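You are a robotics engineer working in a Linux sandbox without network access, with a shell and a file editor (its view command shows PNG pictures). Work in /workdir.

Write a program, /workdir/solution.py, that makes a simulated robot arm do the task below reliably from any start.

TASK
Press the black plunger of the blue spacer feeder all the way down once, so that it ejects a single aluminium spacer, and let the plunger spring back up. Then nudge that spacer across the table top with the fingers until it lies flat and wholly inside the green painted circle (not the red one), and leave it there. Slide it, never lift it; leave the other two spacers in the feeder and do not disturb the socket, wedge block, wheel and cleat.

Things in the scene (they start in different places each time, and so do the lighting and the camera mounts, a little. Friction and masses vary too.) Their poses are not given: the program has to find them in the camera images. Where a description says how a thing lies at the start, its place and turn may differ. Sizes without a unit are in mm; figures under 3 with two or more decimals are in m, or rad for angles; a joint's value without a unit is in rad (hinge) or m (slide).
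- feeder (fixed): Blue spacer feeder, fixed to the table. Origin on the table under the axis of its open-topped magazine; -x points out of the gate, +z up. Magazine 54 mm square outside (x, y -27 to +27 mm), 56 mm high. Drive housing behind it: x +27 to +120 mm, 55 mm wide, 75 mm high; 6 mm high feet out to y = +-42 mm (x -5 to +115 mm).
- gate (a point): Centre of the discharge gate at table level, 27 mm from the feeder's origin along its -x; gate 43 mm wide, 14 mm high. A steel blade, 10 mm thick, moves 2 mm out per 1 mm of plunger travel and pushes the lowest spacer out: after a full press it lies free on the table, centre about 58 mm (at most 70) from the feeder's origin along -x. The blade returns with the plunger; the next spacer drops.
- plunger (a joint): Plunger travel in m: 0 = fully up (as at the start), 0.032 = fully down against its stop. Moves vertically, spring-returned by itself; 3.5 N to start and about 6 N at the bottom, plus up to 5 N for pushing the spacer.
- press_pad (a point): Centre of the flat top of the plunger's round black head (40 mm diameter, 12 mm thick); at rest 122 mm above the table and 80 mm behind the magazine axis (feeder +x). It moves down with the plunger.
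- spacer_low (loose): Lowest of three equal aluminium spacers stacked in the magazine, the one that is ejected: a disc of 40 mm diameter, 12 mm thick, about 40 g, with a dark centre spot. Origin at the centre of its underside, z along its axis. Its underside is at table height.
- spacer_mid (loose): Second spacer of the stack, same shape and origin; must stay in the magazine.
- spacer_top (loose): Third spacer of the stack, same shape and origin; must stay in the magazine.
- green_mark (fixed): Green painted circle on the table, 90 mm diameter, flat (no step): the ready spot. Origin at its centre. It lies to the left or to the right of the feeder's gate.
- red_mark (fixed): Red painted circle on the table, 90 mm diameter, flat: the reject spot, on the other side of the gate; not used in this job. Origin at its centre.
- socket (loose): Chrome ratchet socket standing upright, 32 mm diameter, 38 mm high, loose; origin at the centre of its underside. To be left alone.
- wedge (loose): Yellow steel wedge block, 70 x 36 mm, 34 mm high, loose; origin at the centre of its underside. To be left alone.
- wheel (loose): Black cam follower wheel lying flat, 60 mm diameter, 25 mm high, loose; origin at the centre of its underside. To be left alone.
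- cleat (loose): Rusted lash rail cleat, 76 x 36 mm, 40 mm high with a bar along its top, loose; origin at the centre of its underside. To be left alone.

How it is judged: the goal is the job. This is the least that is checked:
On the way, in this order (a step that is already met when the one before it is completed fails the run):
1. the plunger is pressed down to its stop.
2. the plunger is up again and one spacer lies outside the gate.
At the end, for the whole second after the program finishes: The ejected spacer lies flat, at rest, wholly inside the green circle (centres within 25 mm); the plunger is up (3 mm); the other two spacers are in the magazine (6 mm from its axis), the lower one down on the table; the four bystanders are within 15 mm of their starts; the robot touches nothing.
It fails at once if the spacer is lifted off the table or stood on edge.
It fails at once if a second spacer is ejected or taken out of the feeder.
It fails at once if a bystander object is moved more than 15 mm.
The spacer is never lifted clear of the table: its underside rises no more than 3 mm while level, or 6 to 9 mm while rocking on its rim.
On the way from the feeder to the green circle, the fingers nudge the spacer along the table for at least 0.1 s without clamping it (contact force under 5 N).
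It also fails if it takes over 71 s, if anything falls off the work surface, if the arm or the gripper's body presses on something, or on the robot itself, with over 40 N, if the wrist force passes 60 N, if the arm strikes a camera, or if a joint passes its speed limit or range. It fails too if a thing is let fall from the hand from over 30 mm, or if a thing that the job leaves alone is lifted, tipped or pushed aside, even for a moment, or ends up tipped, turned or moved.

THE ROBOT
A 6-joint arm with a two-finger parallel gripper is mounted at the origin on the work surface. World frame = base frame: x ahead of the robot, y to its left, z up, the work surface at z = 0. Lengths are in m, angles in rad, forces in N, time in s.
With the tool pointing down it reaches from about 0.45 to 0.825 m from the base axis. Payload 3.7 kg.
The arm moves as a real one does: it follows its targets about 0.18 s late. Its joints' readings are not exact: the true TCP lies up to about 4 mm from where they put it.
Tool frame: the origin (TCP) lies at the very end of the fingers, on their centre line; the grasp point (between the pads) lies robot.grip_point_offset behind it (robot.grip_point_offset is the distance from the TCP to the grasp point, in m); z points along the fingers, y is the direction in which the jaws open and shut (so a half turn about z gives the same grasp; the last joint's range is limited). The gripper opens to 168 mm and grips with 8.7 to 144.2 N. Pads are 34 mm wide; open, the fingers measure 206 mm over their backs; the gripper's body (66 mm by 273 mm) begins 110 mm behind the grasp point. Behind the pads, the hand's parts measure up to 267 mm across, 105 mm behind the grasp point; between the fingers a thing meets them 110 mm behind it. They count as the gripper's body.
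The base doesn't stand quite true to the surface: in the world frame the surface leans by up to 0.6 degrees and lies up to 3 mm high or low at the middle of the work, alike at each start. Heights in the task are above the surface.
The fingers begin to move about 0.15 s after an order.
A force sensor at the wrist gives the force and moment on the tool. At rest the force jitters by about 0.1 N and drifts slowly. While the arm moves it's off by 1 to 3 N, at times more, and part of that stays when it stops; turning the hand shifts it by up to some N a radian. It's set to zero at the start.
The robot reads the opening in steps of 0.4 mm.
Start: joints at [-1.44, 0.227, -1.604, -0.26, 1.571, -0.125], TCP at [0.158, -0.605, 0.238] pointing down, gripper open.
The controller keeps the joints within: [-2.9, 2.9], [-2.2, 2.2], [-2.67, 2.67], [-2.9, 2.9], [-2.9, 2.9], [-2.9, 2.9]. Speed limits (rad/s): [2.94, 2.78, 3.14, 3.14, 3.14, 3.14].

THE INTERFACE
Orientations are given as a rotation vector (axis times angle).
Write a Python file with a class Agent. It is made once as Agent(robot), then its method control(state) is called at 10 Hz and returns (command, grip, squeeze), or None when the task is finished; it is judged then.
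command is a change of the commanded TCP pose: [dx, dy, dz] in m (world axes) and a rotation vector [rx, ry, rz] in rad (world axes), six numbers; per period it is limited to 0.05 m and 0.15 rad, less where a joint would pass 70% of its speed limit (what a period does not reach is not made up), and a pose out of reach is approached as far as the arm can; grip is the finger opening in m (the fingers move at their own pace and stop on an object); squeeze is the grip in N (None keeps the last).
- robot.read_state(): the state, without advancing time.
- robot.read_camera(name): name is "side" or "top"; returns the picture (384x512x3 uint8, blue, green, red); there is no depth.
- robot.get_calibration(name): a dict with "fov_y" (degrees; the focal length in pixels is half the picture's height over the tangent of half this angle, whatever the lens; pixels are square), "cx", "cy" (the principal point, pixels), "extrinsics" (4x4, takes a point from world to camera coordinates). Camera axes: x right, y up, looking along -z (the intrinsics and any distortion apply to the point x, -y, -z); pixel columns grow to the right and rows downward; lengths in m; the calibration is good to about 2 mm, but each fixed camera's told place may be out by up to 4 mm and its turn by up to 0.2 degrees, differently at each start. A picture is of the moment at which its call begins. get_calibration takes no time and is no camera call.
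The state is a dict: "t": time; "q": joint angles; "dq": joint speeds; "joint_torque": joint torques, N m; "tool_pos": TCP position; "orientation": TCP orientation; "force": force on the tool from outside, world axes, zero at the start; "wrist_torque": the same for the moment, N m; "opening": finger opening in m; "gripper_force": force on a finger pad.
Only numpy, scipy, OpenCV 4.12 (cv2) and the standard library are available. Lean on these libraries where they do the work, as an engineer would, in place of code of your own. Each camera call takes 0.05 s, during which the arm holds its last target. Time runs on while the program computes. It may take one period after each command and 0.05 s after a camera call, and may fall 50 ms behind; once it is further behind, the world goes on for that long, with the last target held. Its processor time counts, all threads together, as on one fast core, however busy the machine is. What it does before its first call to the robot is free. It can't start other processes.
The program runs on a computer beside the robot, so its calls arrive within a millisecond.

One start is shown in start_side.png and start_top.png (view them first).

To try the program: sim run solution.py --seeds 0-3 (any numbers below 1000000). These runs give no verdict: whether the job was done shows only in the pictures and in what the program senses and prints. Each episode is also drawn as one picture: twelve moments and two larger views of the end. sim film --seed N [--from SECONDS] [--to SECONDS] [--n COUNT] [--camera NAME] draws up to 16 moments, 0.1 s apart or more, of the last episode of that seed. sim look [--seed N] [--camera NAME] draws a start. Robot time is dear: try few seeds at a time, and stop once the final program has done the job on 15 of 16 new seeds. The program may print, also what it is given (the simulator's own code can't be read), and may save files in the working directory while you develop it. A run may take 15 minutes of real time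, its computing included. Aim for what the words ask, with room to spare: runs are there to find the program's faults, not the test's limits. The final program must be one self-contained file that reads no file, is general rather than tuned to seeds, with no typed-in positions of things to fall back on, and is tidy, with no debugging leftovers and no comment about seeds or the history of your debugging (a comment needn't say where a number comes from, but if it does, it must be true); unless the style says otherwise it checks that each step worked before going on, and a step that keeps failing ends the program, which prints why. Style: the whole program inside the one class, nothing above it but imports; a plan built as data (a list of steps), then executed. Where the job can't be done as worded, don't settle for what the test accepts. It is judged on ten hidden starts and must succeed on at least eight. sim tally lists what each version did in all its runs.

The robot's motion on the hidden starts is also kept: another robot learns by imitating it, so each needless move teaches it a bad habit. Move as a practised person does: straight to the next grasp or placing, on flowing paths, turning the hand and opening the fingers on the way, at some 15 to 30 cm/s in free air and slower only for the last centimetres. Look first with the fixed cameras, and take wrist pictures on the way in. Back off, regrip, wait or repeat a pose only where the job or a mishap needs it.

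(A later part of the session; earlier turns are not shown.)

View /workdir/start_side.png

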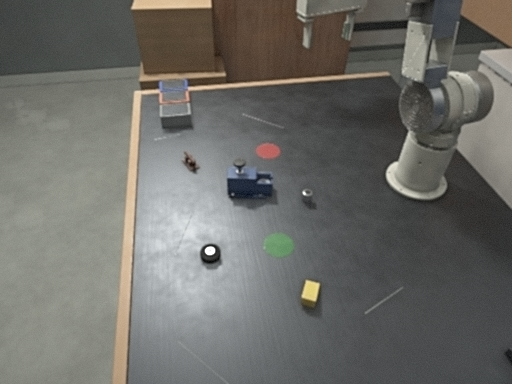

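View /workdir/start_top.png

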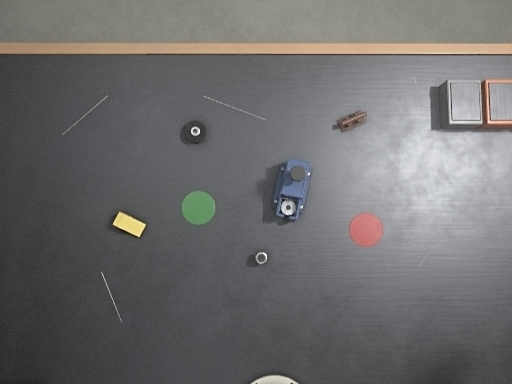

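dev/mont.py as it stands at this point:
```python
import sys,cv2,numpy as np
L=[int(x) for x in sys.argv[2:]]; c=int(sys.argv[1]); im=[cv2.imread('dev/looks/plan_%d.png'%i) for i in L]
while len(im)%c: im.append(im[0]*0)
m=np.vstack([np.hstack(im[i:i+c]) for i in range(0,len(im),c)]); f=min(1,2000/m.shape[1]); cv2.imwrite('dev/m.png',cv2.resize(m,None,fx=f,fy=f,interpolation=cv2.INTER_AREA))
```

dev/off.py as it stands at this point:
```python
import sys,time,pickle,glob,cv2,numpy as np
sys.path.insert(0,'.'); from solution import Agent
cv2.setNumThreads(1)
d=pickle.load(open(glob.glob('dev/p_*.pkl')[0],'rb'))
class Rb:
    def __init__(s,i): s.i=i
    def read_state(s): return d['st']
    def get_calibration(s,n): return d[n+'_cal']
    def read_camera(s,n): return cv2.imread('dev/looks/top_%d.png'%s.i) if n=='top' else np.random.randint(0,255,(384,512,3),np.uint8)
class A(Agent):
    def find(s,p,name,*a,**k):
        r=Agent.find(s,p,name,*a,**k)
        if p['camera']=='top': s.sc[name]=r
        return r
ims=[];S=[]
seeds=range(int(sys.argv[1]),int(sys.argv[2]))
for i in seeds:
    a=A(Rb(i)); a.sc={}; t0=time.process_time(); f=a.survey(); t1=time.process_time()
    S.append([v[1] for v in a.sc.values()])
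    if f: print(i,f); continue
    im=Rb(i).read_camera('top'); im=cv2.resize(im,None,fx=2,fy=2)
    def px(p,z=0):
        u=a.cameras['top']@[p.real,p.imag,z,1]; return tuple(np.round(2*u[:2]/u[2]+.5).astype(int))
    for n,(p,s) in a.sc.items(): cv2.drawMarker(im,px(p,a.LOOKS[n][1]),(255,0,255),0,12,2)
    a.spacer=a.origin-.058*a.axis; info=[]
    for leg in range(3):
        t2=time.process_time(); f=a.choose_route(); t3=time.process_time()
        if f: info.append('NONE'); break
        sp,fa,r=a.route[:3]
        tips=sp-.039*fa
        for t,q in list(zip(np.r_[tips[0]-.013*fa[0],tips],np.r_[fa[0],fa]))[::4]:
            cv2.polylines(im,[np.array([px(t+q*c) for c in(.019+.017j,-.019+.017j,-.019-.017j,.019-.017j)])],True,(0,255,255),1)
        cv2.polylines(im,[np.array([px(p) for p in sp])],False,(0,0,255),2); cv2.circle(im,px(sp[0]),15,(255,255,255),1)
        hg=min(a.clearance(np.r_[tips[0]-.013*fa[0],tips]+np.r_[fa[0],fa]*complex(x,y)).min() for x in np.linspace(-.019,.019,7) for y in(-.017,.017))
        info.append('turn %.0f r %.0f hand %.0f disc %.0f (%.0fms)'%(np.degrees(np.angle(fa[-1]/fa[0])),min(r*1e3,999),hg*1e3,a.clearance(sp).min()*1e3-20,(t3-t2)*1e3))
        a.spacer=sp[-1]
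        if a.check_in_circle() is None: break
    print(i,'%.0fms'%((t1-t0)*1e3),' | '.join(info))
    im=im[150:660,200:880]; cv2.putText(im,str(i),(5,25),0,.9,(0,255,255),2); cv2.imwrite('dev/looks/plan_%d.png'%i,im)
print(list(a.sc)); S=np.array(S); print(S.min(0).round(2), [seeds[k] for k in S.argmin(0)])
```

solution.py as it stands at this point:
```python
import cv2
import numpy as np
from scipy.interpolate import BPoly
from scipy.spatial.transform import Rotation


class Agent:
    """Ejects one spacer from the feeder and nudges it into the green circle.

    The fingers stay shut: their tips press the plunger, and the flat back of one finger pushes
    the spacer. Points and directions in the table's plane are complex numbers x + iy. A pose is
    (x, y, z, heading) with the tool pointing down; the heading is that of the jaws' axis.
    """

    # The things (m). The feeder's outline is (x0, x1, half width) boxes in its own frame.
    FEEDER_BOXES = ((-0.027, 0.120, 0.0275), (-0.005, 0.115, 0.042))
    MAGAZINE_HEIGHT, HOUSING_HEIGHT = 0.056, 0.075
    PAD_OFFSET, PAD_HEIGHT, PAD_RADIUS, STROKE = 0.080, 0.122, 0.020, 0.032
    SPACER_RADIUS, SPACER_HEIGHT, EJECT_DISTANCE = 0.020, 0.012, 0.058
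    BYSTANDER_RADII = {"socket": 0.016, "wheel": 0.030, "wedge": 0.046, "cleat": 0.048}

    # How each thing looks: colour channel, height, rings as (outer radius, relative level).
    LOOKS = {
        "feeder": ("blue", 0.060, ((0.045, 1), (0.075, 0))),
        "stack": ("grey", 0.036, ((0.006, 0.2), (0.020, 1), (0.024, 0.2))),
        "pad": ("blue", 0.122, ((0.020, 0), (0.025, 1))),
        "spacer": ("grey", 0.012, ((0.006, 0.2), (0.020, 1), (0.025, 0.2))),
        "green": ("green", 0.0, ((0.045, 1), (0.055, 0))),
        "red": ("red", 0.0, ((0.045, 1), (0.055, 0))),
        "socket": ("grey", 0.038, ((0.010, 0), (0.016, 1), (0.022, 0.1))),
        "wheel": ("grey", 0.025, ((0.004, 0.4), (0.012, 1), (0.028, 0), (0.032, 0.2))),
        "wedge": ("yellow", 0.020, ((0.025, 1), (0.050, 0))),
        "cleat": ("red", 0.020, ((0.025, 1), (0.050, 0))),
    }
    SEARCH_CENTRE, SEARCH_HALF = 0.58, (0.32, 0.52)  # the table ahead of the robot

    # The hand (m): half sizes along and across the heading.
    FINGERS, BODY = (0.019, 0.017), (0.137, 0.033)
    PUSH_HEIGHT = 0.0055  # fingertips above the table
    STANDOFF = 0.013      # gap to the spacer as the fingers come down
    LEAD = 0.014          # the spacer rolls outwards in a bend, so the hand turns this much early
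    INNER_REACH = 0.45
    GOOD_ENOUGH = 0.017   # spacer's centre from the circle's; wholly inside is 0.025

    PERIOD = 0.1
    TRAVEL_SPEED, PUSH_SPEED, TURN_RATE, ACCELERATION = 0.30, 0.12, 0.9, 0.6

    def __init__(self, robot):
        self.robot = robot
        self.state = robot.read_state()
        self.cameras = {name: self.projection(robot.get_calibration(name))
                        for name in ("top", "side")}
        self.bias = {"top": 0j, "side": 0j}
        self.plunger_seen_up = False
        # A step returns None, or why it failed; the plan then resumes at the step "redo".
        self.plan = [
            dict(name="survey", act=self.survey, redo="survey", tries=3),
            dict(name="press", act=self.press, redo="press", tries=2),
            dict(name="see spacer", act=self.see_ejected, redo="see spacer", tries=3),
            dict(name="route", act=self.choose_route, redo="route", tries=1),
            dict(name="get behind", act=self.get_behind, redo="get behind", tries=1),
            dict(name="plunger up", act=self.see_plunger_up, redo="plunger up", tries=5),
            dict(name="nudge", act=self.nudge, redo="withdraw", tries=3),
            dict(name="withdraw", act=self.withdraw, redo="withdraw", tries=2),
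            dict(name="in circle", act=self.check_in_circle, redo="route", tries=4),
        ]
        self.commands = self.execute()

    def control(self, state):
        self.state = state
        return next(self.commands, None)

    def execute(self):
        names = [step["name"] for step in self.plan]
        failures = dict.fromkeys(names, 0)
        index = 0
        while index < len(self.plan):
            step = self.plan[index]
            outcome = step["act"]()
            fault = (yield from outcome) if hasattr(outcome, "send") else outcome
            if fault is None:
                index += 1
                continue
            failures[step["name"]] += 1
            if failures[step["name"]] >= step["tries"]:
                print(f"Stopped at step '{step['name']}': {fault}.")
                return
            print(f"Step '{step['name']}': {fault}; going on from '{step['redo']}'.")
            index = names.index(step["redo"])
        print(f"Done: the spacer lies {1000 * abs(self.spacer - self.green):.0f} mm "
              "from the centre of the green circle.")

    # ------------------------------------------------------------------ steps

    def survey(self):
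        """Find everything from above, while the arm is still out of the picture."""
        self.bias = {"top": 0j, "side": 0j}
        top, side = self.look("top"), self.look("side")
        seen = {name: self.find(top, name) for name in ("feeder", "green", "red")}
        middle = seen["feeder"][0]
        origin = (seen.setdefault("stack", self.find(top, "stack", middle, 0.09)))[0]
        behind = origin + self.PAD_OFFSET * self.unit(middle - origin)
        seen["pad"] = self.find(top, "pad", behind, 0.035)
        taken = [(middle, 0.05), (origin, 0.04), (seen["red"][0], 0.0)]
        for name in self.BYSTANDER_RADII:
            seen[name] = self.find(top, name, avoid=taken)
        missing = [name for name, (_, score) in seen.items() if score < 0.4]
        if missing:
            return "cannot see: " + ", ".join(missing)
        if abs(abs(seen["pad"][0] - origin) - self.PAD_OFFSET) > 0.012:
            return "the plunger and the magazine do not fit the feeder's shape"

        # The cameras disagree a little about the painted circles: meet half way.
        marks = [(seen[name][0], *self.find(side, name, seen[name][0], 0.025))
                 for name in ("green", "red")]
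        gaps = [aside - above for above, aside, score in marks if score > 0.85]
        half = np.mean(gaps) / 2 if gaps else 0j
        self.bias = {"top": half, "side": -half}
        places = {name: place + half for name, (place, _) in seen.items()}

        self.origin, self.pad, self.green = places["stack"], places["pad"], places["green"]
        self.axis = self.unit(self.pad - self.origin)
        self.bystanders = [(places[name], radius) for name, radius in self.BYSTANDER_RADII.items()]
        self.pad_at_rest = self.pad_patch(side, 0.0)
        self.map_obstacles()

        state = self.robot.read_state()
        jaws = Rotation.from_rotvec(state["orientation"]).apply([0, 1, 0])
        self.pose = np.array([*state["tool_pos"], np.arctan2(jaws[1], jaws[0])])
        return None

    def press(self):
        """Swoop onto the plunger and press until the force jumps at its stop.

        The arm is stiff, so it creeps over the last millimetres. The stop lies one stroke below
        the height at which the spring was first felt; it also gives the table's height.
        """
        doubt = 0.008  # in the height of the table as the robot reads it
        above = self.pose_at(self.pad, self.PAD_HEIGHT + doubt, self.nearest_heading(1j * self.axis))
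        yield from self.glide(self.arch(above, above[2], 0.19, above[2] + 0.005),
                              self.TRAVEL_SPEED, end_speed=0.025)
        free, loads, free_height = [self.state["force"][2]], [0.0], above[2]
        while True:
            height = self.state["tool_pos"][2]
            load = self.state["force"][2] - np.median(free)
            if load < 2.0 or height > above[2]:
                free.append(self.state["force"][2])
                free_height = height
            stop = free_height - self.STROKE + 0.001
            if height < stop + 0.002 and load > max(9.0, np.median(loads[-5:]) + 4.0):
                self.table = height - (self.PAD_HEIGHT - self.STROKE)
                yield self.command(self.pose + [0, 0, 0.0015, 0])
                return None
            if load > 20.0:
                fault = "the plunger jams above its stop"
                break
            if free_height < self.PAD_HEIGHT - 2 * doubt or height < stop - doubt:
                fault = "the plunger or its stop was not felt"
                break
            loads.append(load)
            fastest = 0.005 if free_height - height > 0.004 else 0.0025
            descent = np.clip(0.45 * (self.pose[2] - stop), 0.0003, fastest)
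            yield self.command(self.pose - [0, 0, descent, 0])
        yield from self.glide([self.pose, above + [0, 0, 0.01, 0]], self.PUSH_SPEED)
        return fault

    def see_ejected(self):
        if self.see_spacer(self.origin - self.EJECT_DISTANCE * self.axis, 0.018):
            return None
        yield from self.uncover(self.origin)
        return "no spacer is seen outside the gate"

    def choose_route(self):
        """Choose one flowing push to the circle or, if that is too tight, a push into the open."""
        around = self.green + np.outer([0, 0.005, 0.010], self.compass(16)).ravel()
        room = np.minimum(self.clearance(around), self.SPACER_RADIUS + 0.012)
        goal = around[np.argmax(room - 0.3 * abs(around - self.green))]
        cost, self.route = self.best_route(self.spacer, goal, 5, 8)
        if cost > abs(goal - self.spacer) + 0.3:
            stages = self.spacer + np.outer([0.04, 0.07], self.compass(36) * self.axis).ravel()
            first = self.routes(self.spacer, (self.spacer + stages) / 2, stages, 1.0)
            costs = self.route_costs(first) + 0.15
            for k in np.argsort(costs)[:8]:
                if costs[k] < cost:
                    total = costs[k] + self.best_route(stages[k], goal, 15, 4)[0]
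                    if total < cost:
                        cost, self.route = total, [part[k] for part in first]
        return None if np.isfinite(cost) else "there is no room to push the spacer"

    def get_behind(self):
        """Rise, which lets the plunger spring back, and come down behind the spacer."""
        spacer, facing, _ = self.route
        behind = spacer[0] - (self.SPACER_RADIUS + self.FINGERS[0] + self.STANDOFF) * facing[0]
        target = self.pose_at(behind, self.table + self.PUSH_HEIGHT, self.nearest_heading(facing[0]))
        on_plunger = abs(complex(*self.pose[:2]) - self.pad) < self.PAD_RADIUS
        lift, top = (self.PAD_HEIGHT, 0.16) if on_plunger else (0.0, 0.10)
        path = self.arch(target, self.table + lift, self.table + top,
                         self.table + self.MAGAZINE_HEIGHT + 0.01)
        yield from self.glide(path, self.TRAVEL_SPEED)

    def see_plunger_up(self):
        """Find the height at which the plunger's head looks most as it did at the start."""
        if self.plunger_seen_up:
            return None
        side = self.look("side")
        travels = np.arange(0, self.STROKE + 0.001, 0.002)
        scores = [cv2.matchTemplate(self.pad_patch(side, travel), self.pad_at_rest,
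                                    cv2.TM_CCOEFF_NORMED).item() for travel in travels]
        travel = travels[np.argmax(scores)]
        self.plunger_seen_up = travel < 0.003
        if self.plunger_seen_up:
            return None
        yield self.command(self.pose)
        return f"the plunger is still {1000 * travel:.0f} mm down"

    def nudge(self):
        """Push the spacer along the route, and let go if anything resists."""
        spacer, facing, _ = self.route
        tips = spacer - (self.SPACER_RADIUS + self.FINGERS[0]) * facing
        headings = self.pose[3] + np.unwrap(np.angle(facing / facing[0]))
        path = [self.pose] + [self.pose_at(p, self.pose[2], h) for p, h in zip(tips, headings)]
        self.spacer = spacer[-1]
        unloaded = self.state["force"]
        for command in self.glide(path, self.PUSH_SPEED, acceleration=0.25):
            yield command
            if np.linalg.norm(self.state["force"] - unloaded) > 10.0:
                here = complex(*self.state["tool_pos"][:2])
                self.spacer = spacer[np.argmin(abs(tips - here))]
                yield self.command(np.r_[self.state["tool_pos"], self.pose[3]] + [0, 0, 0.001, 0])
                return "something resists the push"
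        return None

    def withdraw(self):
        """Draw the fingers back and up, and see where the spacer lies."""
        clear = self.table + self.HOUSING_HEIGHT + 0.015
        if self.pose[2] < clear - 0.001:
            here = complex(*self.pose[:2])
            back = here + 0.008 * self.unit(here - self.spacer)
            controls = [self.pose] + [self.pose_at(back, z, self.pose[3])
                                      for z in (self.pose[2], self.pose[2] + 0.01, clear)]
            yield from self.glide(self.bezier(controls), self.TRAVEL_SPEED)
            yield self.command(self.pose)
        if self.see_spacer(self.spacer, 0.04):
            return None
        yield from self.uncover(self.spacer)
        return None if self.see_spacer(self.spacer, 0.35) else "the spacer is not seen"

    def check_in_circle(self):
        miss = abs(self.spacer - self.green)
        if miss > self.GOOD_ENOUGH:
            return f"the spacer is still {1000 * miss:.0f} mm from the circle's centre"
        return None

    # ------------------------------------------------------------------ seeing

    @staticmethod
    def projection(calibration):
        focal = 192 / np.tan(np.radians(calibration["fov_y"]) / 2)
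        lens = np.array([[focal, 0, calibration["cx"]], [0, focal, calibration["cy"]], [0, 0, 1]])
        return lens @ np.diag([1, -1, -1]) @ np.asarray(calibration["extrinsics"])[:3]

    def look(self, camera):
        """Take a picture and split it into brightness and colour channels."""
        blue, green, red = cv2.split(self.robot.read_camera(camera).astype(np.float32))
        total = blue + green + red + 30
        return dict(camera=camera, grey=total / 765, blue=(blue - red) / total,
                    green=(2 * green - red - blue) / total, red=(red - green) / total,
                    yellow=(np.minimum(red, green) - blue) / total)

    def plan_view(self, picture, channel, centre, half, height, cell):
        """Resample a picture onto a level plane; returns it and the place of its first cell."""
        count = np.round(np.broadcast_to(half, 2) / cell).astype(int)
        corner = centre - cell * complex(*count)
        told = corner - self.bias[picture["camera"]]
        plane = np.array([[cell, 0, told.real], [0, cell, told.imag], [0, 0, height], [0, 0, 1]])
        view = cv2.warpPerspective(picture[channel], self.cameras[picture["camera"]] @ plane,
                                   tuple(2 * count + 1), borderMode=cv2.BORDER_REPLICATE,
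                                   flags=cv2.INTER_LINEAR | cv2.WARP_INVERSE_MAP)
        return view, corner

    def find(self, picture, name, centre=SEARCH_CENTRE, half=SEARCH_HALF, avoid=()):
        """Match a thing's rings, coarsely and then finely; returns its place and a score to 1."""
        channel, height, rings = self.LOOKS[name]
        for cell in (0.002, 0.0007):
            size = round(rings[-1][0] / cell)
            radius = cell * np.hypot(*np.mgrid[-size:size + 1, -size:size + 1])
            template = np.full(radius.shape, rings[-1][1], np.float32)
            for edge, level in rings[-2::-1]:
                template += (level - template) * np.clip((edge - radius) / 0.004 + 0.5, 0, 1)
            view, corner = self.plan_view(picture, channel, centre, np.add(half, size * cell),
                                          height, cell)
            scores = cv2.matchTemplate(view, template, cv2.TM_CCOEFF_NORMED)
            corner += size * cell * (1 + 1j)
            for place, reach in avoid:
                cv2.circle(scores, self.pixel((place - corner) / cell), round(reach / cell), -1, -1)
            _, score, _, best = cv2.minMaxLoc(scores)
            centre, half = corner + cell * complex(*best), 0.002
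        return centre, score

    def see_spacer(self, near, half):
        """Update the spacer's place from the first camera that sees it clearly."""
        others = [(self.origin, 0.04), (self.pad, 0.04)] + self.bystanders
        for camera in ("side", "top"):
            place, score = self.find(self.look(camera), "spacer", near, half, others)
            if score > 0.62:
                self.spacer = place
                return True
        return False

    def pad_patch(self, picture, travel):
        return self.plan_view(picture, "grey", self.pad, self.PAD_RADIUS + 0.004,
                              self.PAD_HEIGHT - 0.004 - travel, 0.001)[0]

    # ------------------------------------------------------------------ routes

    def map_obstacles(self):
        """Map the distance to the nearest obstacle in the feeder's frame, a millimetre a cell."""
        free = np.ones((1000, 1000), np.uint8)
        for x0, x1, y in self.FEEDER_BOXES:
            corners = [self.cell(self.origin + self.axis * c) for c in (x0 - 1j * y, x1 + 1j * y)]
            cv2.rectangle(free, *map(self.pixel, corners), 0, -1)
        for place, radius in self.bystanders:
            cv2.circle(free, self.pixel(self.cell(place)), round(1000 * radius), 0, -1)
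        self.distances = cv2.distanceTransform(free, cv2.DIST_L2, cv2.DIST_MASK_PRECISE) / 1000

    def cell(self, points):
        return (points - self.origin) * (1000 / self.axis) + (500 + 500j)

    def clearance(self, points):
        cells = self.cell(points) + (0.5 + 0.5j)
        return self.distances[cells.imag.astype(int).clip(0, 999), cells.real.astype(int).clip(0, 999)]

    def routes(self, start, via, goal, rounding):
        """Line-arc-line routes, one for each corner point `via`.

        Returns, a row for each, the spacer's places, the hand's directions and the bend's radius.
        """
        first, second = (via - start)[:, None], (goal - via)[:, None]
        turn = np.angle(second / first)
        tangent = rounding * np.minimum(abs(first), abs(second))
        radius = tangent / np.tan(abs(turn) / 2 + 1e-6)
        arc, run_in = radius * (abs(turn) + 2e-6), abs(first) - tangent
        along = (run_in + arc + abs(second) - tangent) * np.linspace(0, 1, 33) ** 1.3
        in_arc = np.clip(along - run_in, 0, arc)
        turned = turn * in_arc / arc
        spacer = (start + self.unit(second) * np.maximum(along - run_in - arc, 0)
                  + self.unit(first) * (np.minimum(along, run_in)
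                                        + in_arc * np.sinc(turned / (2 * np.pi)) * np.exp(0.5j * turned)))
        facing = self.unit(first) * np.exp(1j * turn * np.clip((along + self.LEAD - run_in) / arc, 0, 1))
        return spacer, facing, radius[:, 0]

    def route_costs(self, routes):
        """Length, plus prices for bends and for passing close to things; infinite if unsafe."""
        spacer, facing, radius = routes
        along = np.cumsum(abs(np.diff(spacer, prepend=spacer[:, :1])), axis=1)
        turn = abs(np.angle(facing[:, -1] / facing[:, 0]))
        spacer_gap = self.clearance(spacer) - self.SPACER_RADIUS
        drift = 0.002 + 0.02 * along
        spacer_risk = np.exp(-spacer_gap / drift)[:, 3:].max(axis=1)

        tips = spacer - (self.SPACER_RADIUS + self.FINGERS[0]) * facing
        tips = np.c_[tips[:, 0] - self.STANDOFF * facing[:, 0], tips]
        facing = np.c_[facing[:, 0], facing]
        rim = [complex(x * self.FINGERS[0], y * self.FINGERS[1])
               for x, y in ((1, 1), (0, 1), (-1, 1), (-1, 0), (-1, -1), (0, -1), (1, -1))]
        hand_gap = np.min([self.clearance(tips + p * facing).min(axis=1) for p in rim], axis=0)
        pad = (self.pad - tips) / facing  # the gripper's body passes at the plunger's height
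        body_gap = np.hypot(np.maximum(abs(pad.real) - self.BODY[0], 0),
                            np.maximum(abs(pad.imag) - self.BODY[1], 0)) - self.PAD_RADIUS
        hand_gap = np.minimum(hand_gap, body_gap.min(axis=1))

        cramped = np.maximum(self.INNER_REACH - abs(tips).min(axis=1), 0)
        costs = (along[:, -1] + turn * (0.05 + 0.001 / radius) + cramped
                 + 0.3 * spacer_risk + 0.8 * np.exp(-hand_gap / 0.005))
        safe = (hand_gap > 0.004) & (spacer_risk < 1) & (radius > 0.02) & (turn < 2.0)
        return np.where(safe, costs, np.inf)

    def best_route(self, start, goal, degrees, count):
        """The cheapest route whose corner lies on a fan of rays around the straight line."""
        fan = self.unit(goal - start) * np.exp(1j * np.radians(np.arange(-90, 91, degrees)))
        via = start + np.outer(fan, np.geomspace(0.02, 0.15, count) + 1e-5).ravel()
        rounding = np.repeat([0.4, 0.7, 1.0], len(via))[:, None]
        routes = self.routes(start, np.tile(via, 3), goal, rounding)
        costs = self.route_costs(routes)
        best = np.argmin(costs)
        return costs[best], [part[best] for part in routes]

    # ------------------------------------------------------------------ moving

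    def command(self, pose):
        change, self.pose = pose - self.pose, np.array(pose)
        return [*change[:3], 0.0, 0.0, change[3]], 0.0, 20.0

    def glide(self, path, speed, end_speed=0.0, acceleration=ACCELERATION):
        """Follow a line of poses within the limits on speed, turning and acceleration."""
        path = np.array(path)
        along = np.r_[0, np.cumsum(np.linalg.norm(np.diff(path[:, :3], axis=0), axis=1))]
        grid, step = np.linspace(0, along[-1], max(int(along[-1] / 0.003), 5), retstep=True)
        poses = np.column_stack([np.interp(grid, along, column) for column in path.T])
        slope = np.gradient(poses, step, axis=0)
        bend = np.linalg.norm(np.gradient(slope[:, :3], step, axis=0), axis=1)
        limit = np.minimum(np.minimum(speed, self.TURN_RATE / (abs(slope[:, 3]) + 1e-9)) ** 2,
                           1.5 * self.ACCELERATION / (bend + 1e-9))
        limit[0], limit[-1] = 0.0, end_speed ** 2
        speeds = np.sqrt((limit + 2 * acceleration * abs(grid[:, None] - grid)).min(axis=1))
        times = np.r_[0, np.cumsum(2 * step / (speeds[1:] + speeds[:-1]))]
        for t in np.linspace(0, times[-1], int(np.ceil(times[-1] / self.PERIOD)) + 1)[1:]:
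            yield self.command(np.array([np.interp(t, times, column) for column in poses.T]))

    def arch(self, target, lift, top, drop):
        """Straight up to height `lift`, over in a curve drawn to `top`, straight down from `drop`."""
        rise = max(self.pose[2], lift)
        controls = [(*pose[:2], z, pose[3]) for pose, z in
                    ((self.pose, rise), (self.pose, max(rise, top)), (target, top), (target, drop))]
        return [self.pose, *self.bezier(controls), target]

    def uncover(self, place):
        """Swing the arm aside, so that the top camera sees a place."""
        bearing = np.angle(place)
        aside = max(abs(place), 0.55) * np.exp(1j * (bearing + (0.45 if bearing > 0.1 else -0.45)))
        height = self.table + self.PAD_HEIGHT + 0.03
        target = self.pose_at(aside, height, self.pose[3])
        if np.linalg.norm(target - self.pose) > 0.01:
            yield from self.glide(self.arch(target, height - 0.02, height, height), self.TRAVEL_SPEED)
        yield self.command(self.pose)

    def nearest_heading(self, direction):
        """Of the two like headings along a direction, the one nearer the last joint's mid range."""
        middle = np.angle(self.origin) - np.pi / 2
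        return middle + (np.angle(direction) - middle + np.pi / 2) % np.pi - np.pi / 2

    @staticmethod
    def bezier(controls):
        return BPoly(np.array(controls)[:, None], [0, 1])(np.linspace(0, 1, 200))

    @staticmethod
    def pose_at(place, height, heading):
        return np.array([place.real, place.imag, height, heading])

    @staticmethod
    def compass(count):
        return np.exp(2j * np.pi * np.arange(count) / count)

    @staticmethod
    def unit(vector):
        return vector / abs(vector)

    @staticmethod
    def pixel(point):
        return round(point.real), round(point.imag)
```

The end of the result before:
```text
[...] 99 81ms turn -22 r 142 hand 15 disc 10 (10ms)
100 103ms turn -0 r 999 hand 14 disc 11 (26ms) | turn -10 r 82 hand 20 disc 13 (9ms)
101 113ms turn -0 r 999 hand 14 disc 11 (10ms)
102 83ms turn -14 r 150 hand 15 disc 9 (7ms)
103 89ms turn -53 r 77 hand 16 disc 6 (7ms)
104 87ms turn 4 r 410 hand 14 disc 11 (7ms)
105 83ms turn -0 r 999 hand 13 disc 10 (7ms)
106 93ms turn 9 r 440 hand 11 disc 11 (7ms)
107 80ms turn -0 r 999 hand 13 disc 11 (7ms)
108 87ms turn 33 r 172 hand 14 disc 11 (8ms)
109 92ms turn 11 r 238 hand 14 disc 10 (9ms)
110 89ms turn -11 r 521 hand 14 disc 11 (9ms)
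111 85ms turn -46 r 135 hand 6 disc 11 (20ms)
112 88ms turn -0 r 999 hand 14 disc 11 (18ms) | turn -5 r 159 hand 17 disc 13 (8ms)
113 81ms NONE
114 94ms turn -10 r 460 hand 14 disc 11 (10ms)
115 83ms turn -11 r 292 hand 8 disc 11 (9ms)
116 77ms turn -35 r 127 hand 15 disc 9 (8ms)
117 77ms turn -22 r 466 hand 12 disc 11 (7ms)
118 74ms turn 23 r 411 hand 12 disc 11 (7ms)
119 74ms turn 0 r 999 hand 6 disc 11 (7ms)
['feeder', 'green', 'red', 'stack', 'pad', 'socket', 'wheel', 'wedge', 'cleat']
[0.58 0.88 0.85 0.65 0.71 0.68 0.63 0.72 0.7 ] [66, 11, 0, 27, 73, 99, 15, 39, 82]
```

```bash
cd /workdir; python3 dev/mont.py 5 1 7 11 12 22 28 29 39 43 53 55 65 74 75 79 88 99 111 113 119
```

View /workdir/dev/m.png

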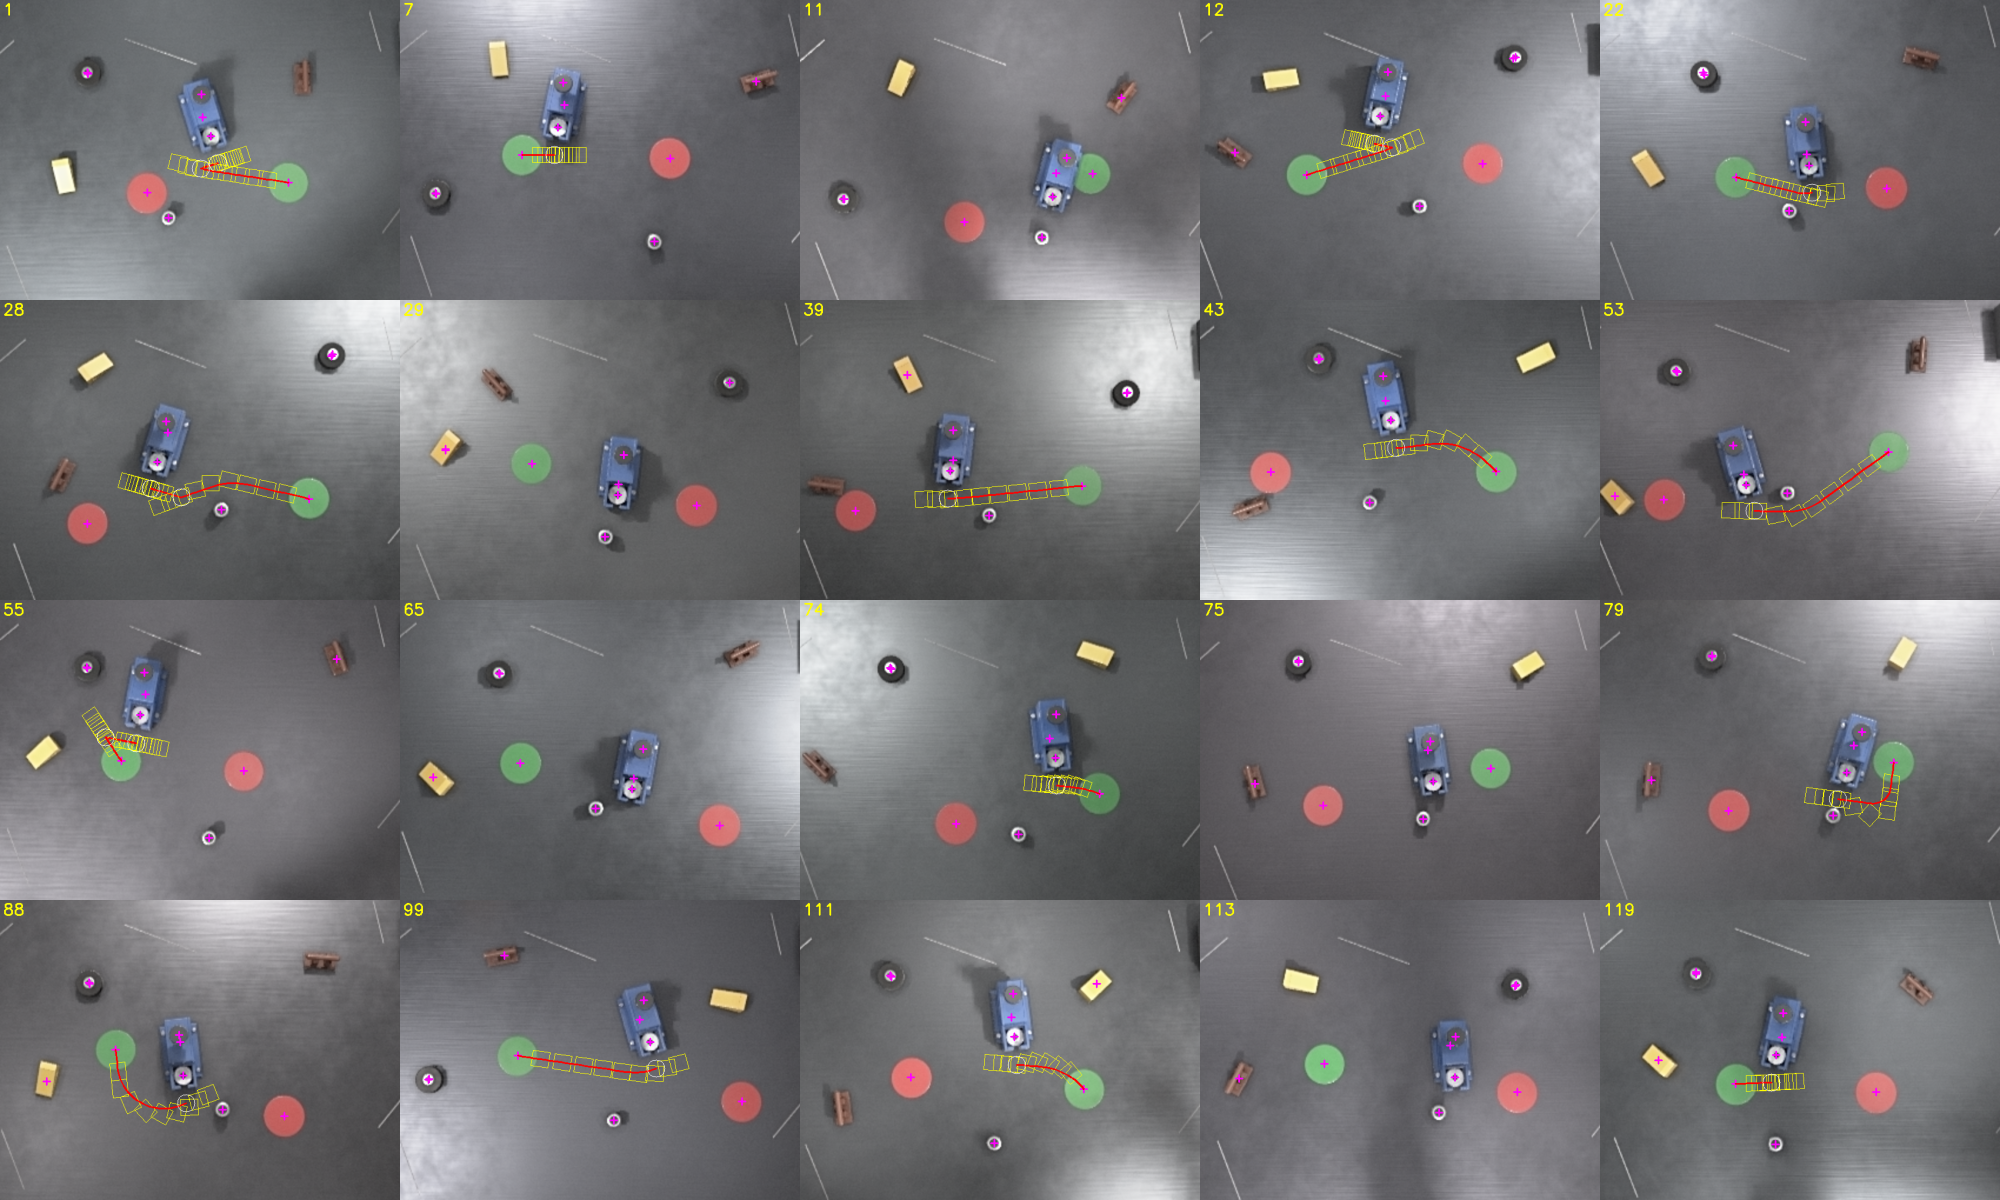

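```bash
cd /workdir; python3 - <<'E'
s=open('solution.py').read()
a=s.index("    # How each thing looks"); b=s.index("    SEARCH_CENTRE,")
s=s[:a]+'''    # How each thing looks: channel, least contrast, height, rings as (outer radius, level).
    LOOKS = {
        "feeder": ("blue", 0.05, 0.060, ((0.045, 1), (0.075, 0))),
        "stack": ("grey", 0.10, 0.036, ((0.006, 0.2), (0.020, 1), (0.024, 0.2))),
        "pad": ("blue", 0.05, 0.122, ((0.020, 0), (0.025, 1))),
        "spacer": ("grey", 0.10, 0.012, ((0.006, 0.2), (0.020, 1), (0.025, 0.2))),
        "green": ("green", 0.08, 0.0, ((0.045, 1), (0.055, 0))),
        "red": ("red", 0.05, 0.0, ((0.045, 1), (0.055, 0))),
        "socket": ("grey", 0.15, 0.038, ((0.010, 0), (0.016, 1), (0.022, 0.1))),
        "wheel": ("grey", 0.15, 0.025, ((0.004, 0.4), (0.012, 1), (0.028, 0), (0.032, 0.2))),
        "wedge": ("yellow", 0.10, 0.020, ((0.025, 1), (0.050, 0))),
        "cleat": ("red", 0.06, 0.020, ((0.025, 1), (0.050, 0))),
    }
'''+s[b:]
s=s.replace("channel, height, rings = self.LOOKS[name]","channel, least, height, rings = self.LOOKS[name]")
s=s.replace('''            scores = cv2.matchTemplate(view, template, cv2.TM_CCOEFF_NORMED)
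''','''            contrast = cv2.matchTemplate(view, template, cv2.TM_CCOEFF) / template.size / template.var()
            scores = cv2.matchTemplate(view, template, cv2.TM_CCOEFF_NORMED)
            scores *= np.clip(contrast / least, 0, 1)
''')
s=s.replace('''(seen["red"][0], 0.0)]''','''(seen["red"][0], 0.035)]''')
s=s.replace('''        pad = (self.pad - tips) / facing  # the gripper's body passes at the plunger's height
        body_gap = np.hypot(np.maximum(abs(pad.real) - self.BODY[0], 0),
                            np.maximum(abs(pad.imag) - self.BODY[1], 0)) - self.PAD_RADIUS
        hand_gap = np.minimum(hand_gap, body_gap.min(axis=1))
''','''        # The gripper's body clears the plunger by little, and the fingers' carriers do not.
        pad = (self.pad - tips) / facing
        body_gap, carrier_gap = (
            np.hypot(np.maximum(abs(pad.real) - x, 0), np.maximum(abs(pad.imag) - y, 0)).min(axis=1)
            - self.PAD_RADIUS for x, y in (self.BODY, self.CARRIERS))
        hand_gap = np.minimum(hand_gap, carrier_gap)
''')
s=s.replace("+ cramped\n","+ cramped + 0.05 * (body_gap < 0.008)\n")
s=s.replace("FINGERS, BODY = (0.019, 0.017), (0.137, 0.033)","FINGERS, CARRIERS, BODY = (0.019, 0.017), (0.052, 0.033), (0.137, 0.033)")
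s=s.replace("PUSH_HEIGHT = 0.0055 ","PUSH_HEIGHT = 0.006  ")
open('solution.py','w').write(s)
E
sed -i 's/a.LOOKS\[n\]\[1\]/a.LOOKS[n][2]/' dev/off.py; python3 dev/off.py 0 120 | awk '/NONE|\||hand [0-9] |\[/'; python3 dev/mont.py 8 $(seq 0 63)
cat > dev/wrap.py <<'E'

import pickle, time
Base = Agent
class Agent(Base):
    def __init__(s, robot):
        s.L=dict(ticks=[],pics=[],finds=[],routes=[],cal={n:robot.get_calibration(n) for n in('top','side')}); s.cur='' 
        outer=s
        class Rb:
            def __getattr__(q,k): return getattr(robot,k)
            def read_camera(q,n):
                im=robot.read_camera(n); outer.L['pics'].append((outer.cur,n,outer.state['t'],im)); return im
        Base.__init__(s,Rb())
        for st in s.plan:
            def w(f=st['act'],n=st['name']):
                s.cur=n; s.marks.append('%s %.1f'%(n,s.state['t'])); return f()
            st['act']=w
        s.marks=[]
    def find(s,p,name,*a,**k):
        r=Base.find(s,p,name,*a,**k); s.L['finds'].append((s.cur,p['camera'],name,*r))
        if name=='spacer':
            print(s.cur,p['camera'],'score %.2f'%r[1],'in feeder frame',np.round((r[0]-s.origin)/s.axis*1e3,1),'off expected',np.round((r[0]-a[0])*1e3,1))
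        return r
    def choose_route(s):
        r=Base.choose_route(s)
        if r is None:
            sp,fa,rad=s.route[:3]; s.L['routes'].append(s.route)
            print('route len %.0f turn %.0f r %.0f'%(abs(np.diff(sp)).sum()*1e3,np.degrees(np.angle(fa[-1]/fa[0])),min(999,rad*1e3)))
        return r
    def control(s,st):
        c=Base.control(s,st)
        s.L['ticks'].append((s.cur,st['t'],st['tool_pos'],st['force'],getattr(s,'pose',np.zeros(4)).copy(),st['q']))
        if c is None:
            for k in('origin','axis','pad','green','bias','table','bystanders','spacer'): s.L[k]=getattr(s,k,None)
            print(', '.join(s.marks)); print('table %.1f'%(1e3*(s.L['table'] or 0)),'at',np.round(s.pad,3),'bias',np.round(s.bias['top']*1e3,1), 'padlen %.1f'%(abs(s.pad-s.origin)*1e3))
            T=s.L['ticks']; print('max force', {n:round(float(max(np.linalg.norm(t[3]) for t in T if t[0]==n)),1) for n in dict.fromkeys(t[0] for t in T)})
            if hasattr(s,'pad_at_rest'):
              for cur,n,t,im in s.L['pics']:
                if cur=='plunger up':
                    p=dict(camera='side',grey=(im.astype(np.float32).sum(2)+30)/765)
                    print('plunger',[round(cv2.matchTemplate(s.pad_patch(p,x),s.pad_at_rest,cv2.TM_CCOEFF_NORMED).item(),2) for x in(0,.002,.004,.008,.016,.032)])
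            pickle.dump(s.L,open('/workdir/dev/log_%d.pkl'%int(time.time()*1000),'wb'))
        return c
E
cat > dev/run.sh <<'E'
cd /workdir; cat solution.py dev/wrap.py > dev/cur.py; sim run dev/cur.py --seeds $1
E
sh dev/run.sh 13
```

View /workdir/dev/m.png

```text
1 150ms turn 0 r 999 hand 14 disc 11 (28ms) | turn 5 r 165 hand 18 disc 13 (9ms)
7 139ms turn -0 r 999 hand 8 disc 11 (10ms)
11 175ms NONE
12 157ms turn 0 r 999 hand 14 disc 11 (27ms) | turn -4 r 288 hand 17 disc 13 (9ms)
22 144ms turn -18 r 68 hand 9 disc 7 (11ms)
24 148ms turn 0 r 999 hand 14 disc 11 (30ms) | turn 8 r 139 hand 19 disc 13 (10ms)
28 151ms turn 0 r 999 hand 14 disc 11 (30ms) | turn -32 r 155 hand 25 disc 17 (10ms)
29 150ms NONE
32 146ms turn -8 r 346 hand 8 disc 11 (12ms)
35 154ms turn -0 r 999 hand 14 disc 11 (30ms) | turn -0 r 999 hand 20 disc 32 (10ms)
39 151ms turn 4 r 556 hand 9 disc 5 (12ms)
53 146ms turn 37 r 134 hand 4 disc 4 (19ms)
55 152ms turn -0 r 999 hand 14 disc 11 (25ms) | turn 0 r 999 hand 34 disc 32 (9ms)
61 123ms turn -0 r 999 hand 14 disc 11 (30ms) | turn -5 r 162 hand 18 disc 13 (10ms)
65 103ms NONE
72 136ms turn 0 r 999 hand 14 disc 11 (25ms) | turn 8 r 136 hand 19 disc 13 (6ms)
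74 105ms turn -14 r 273 hand 6 disc 11 (8ms)
75 104ms NONE
79 125ms turn 89 r 39 hand 4 disc 2 (19ms)
82 124ms turn -61 r 130 hand 9 disc 11 (11ms)
88 110ms turn -103 r 103 hand 7 disc 11 (12ms)
93 123ms turn -0 r 999 hand 14 disc 11 (24ms) | turn -4 r 284 hand 18 disc 13 (6ms)
100 134ms turn 61 r 40 hand 9 disc 11 (7ms)
111 130ms turn -46 r 95 hand 8 disc 11 (8ms)
112 164ms turn -0 r 999 hand 14 disc 11 (30ms) | turn -5 r 159 hand 17 disc 13 (10ms)
113 141ms NONE
115 146ms turn -11 r 292 hand 8 disc 11 (10ms)
119 155ms turn 0 r 999 hand 6 disc 11 (10ms)
['feeder', 'green', 'red', 'stack', 'pad', 'socket', 'wheel', 'wedge', 'cleat']
[0.58 0.88 0.85 0.65 0.71 0.68 0.63 0.4  0.35] [66, 11, 0, 27, 73, 99, 15, 8, 44]
seed 13: ran (13.35 s)
  peaks (forces smoothed over 0.04 s; joint_speed as a share of its limit): {'wrist_N': 15.48, 'joint_speed': 0.29}
  printed:
    see spacer side score 0.89 in feeder frame (-57.5+1.4j) off expected (0.7+1.3j)
    route len 282 turn 18 r 210
    withdraw side score 0.82 in feeder frame (15.8-267j) off expected (-0.7+2j)
    Done: the spacer lies 2 mm from the centre of the green circle.
    survey 0.0, press 0.0, see spacer 6.3, route 6.3, get behind 6.3, plunger up 8.1, nudge 8.1, withdraw 11.1, in circle 12.0
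    table -2.1 at (0.61+0.049j) bias (-3-1.3j) padlen 79.6
    max force {'press': 12.9, 'get behind': 15.8, 'nudge': 2.0, 'withdraw': 2.2, 'in circle': 1.8}
    plunger [0.98, 0.89, 0.65, 0.18, 0.04, 0.19]
seed 13 drawn, picture: /workdir/pics/film_4_13.png
1 run
```

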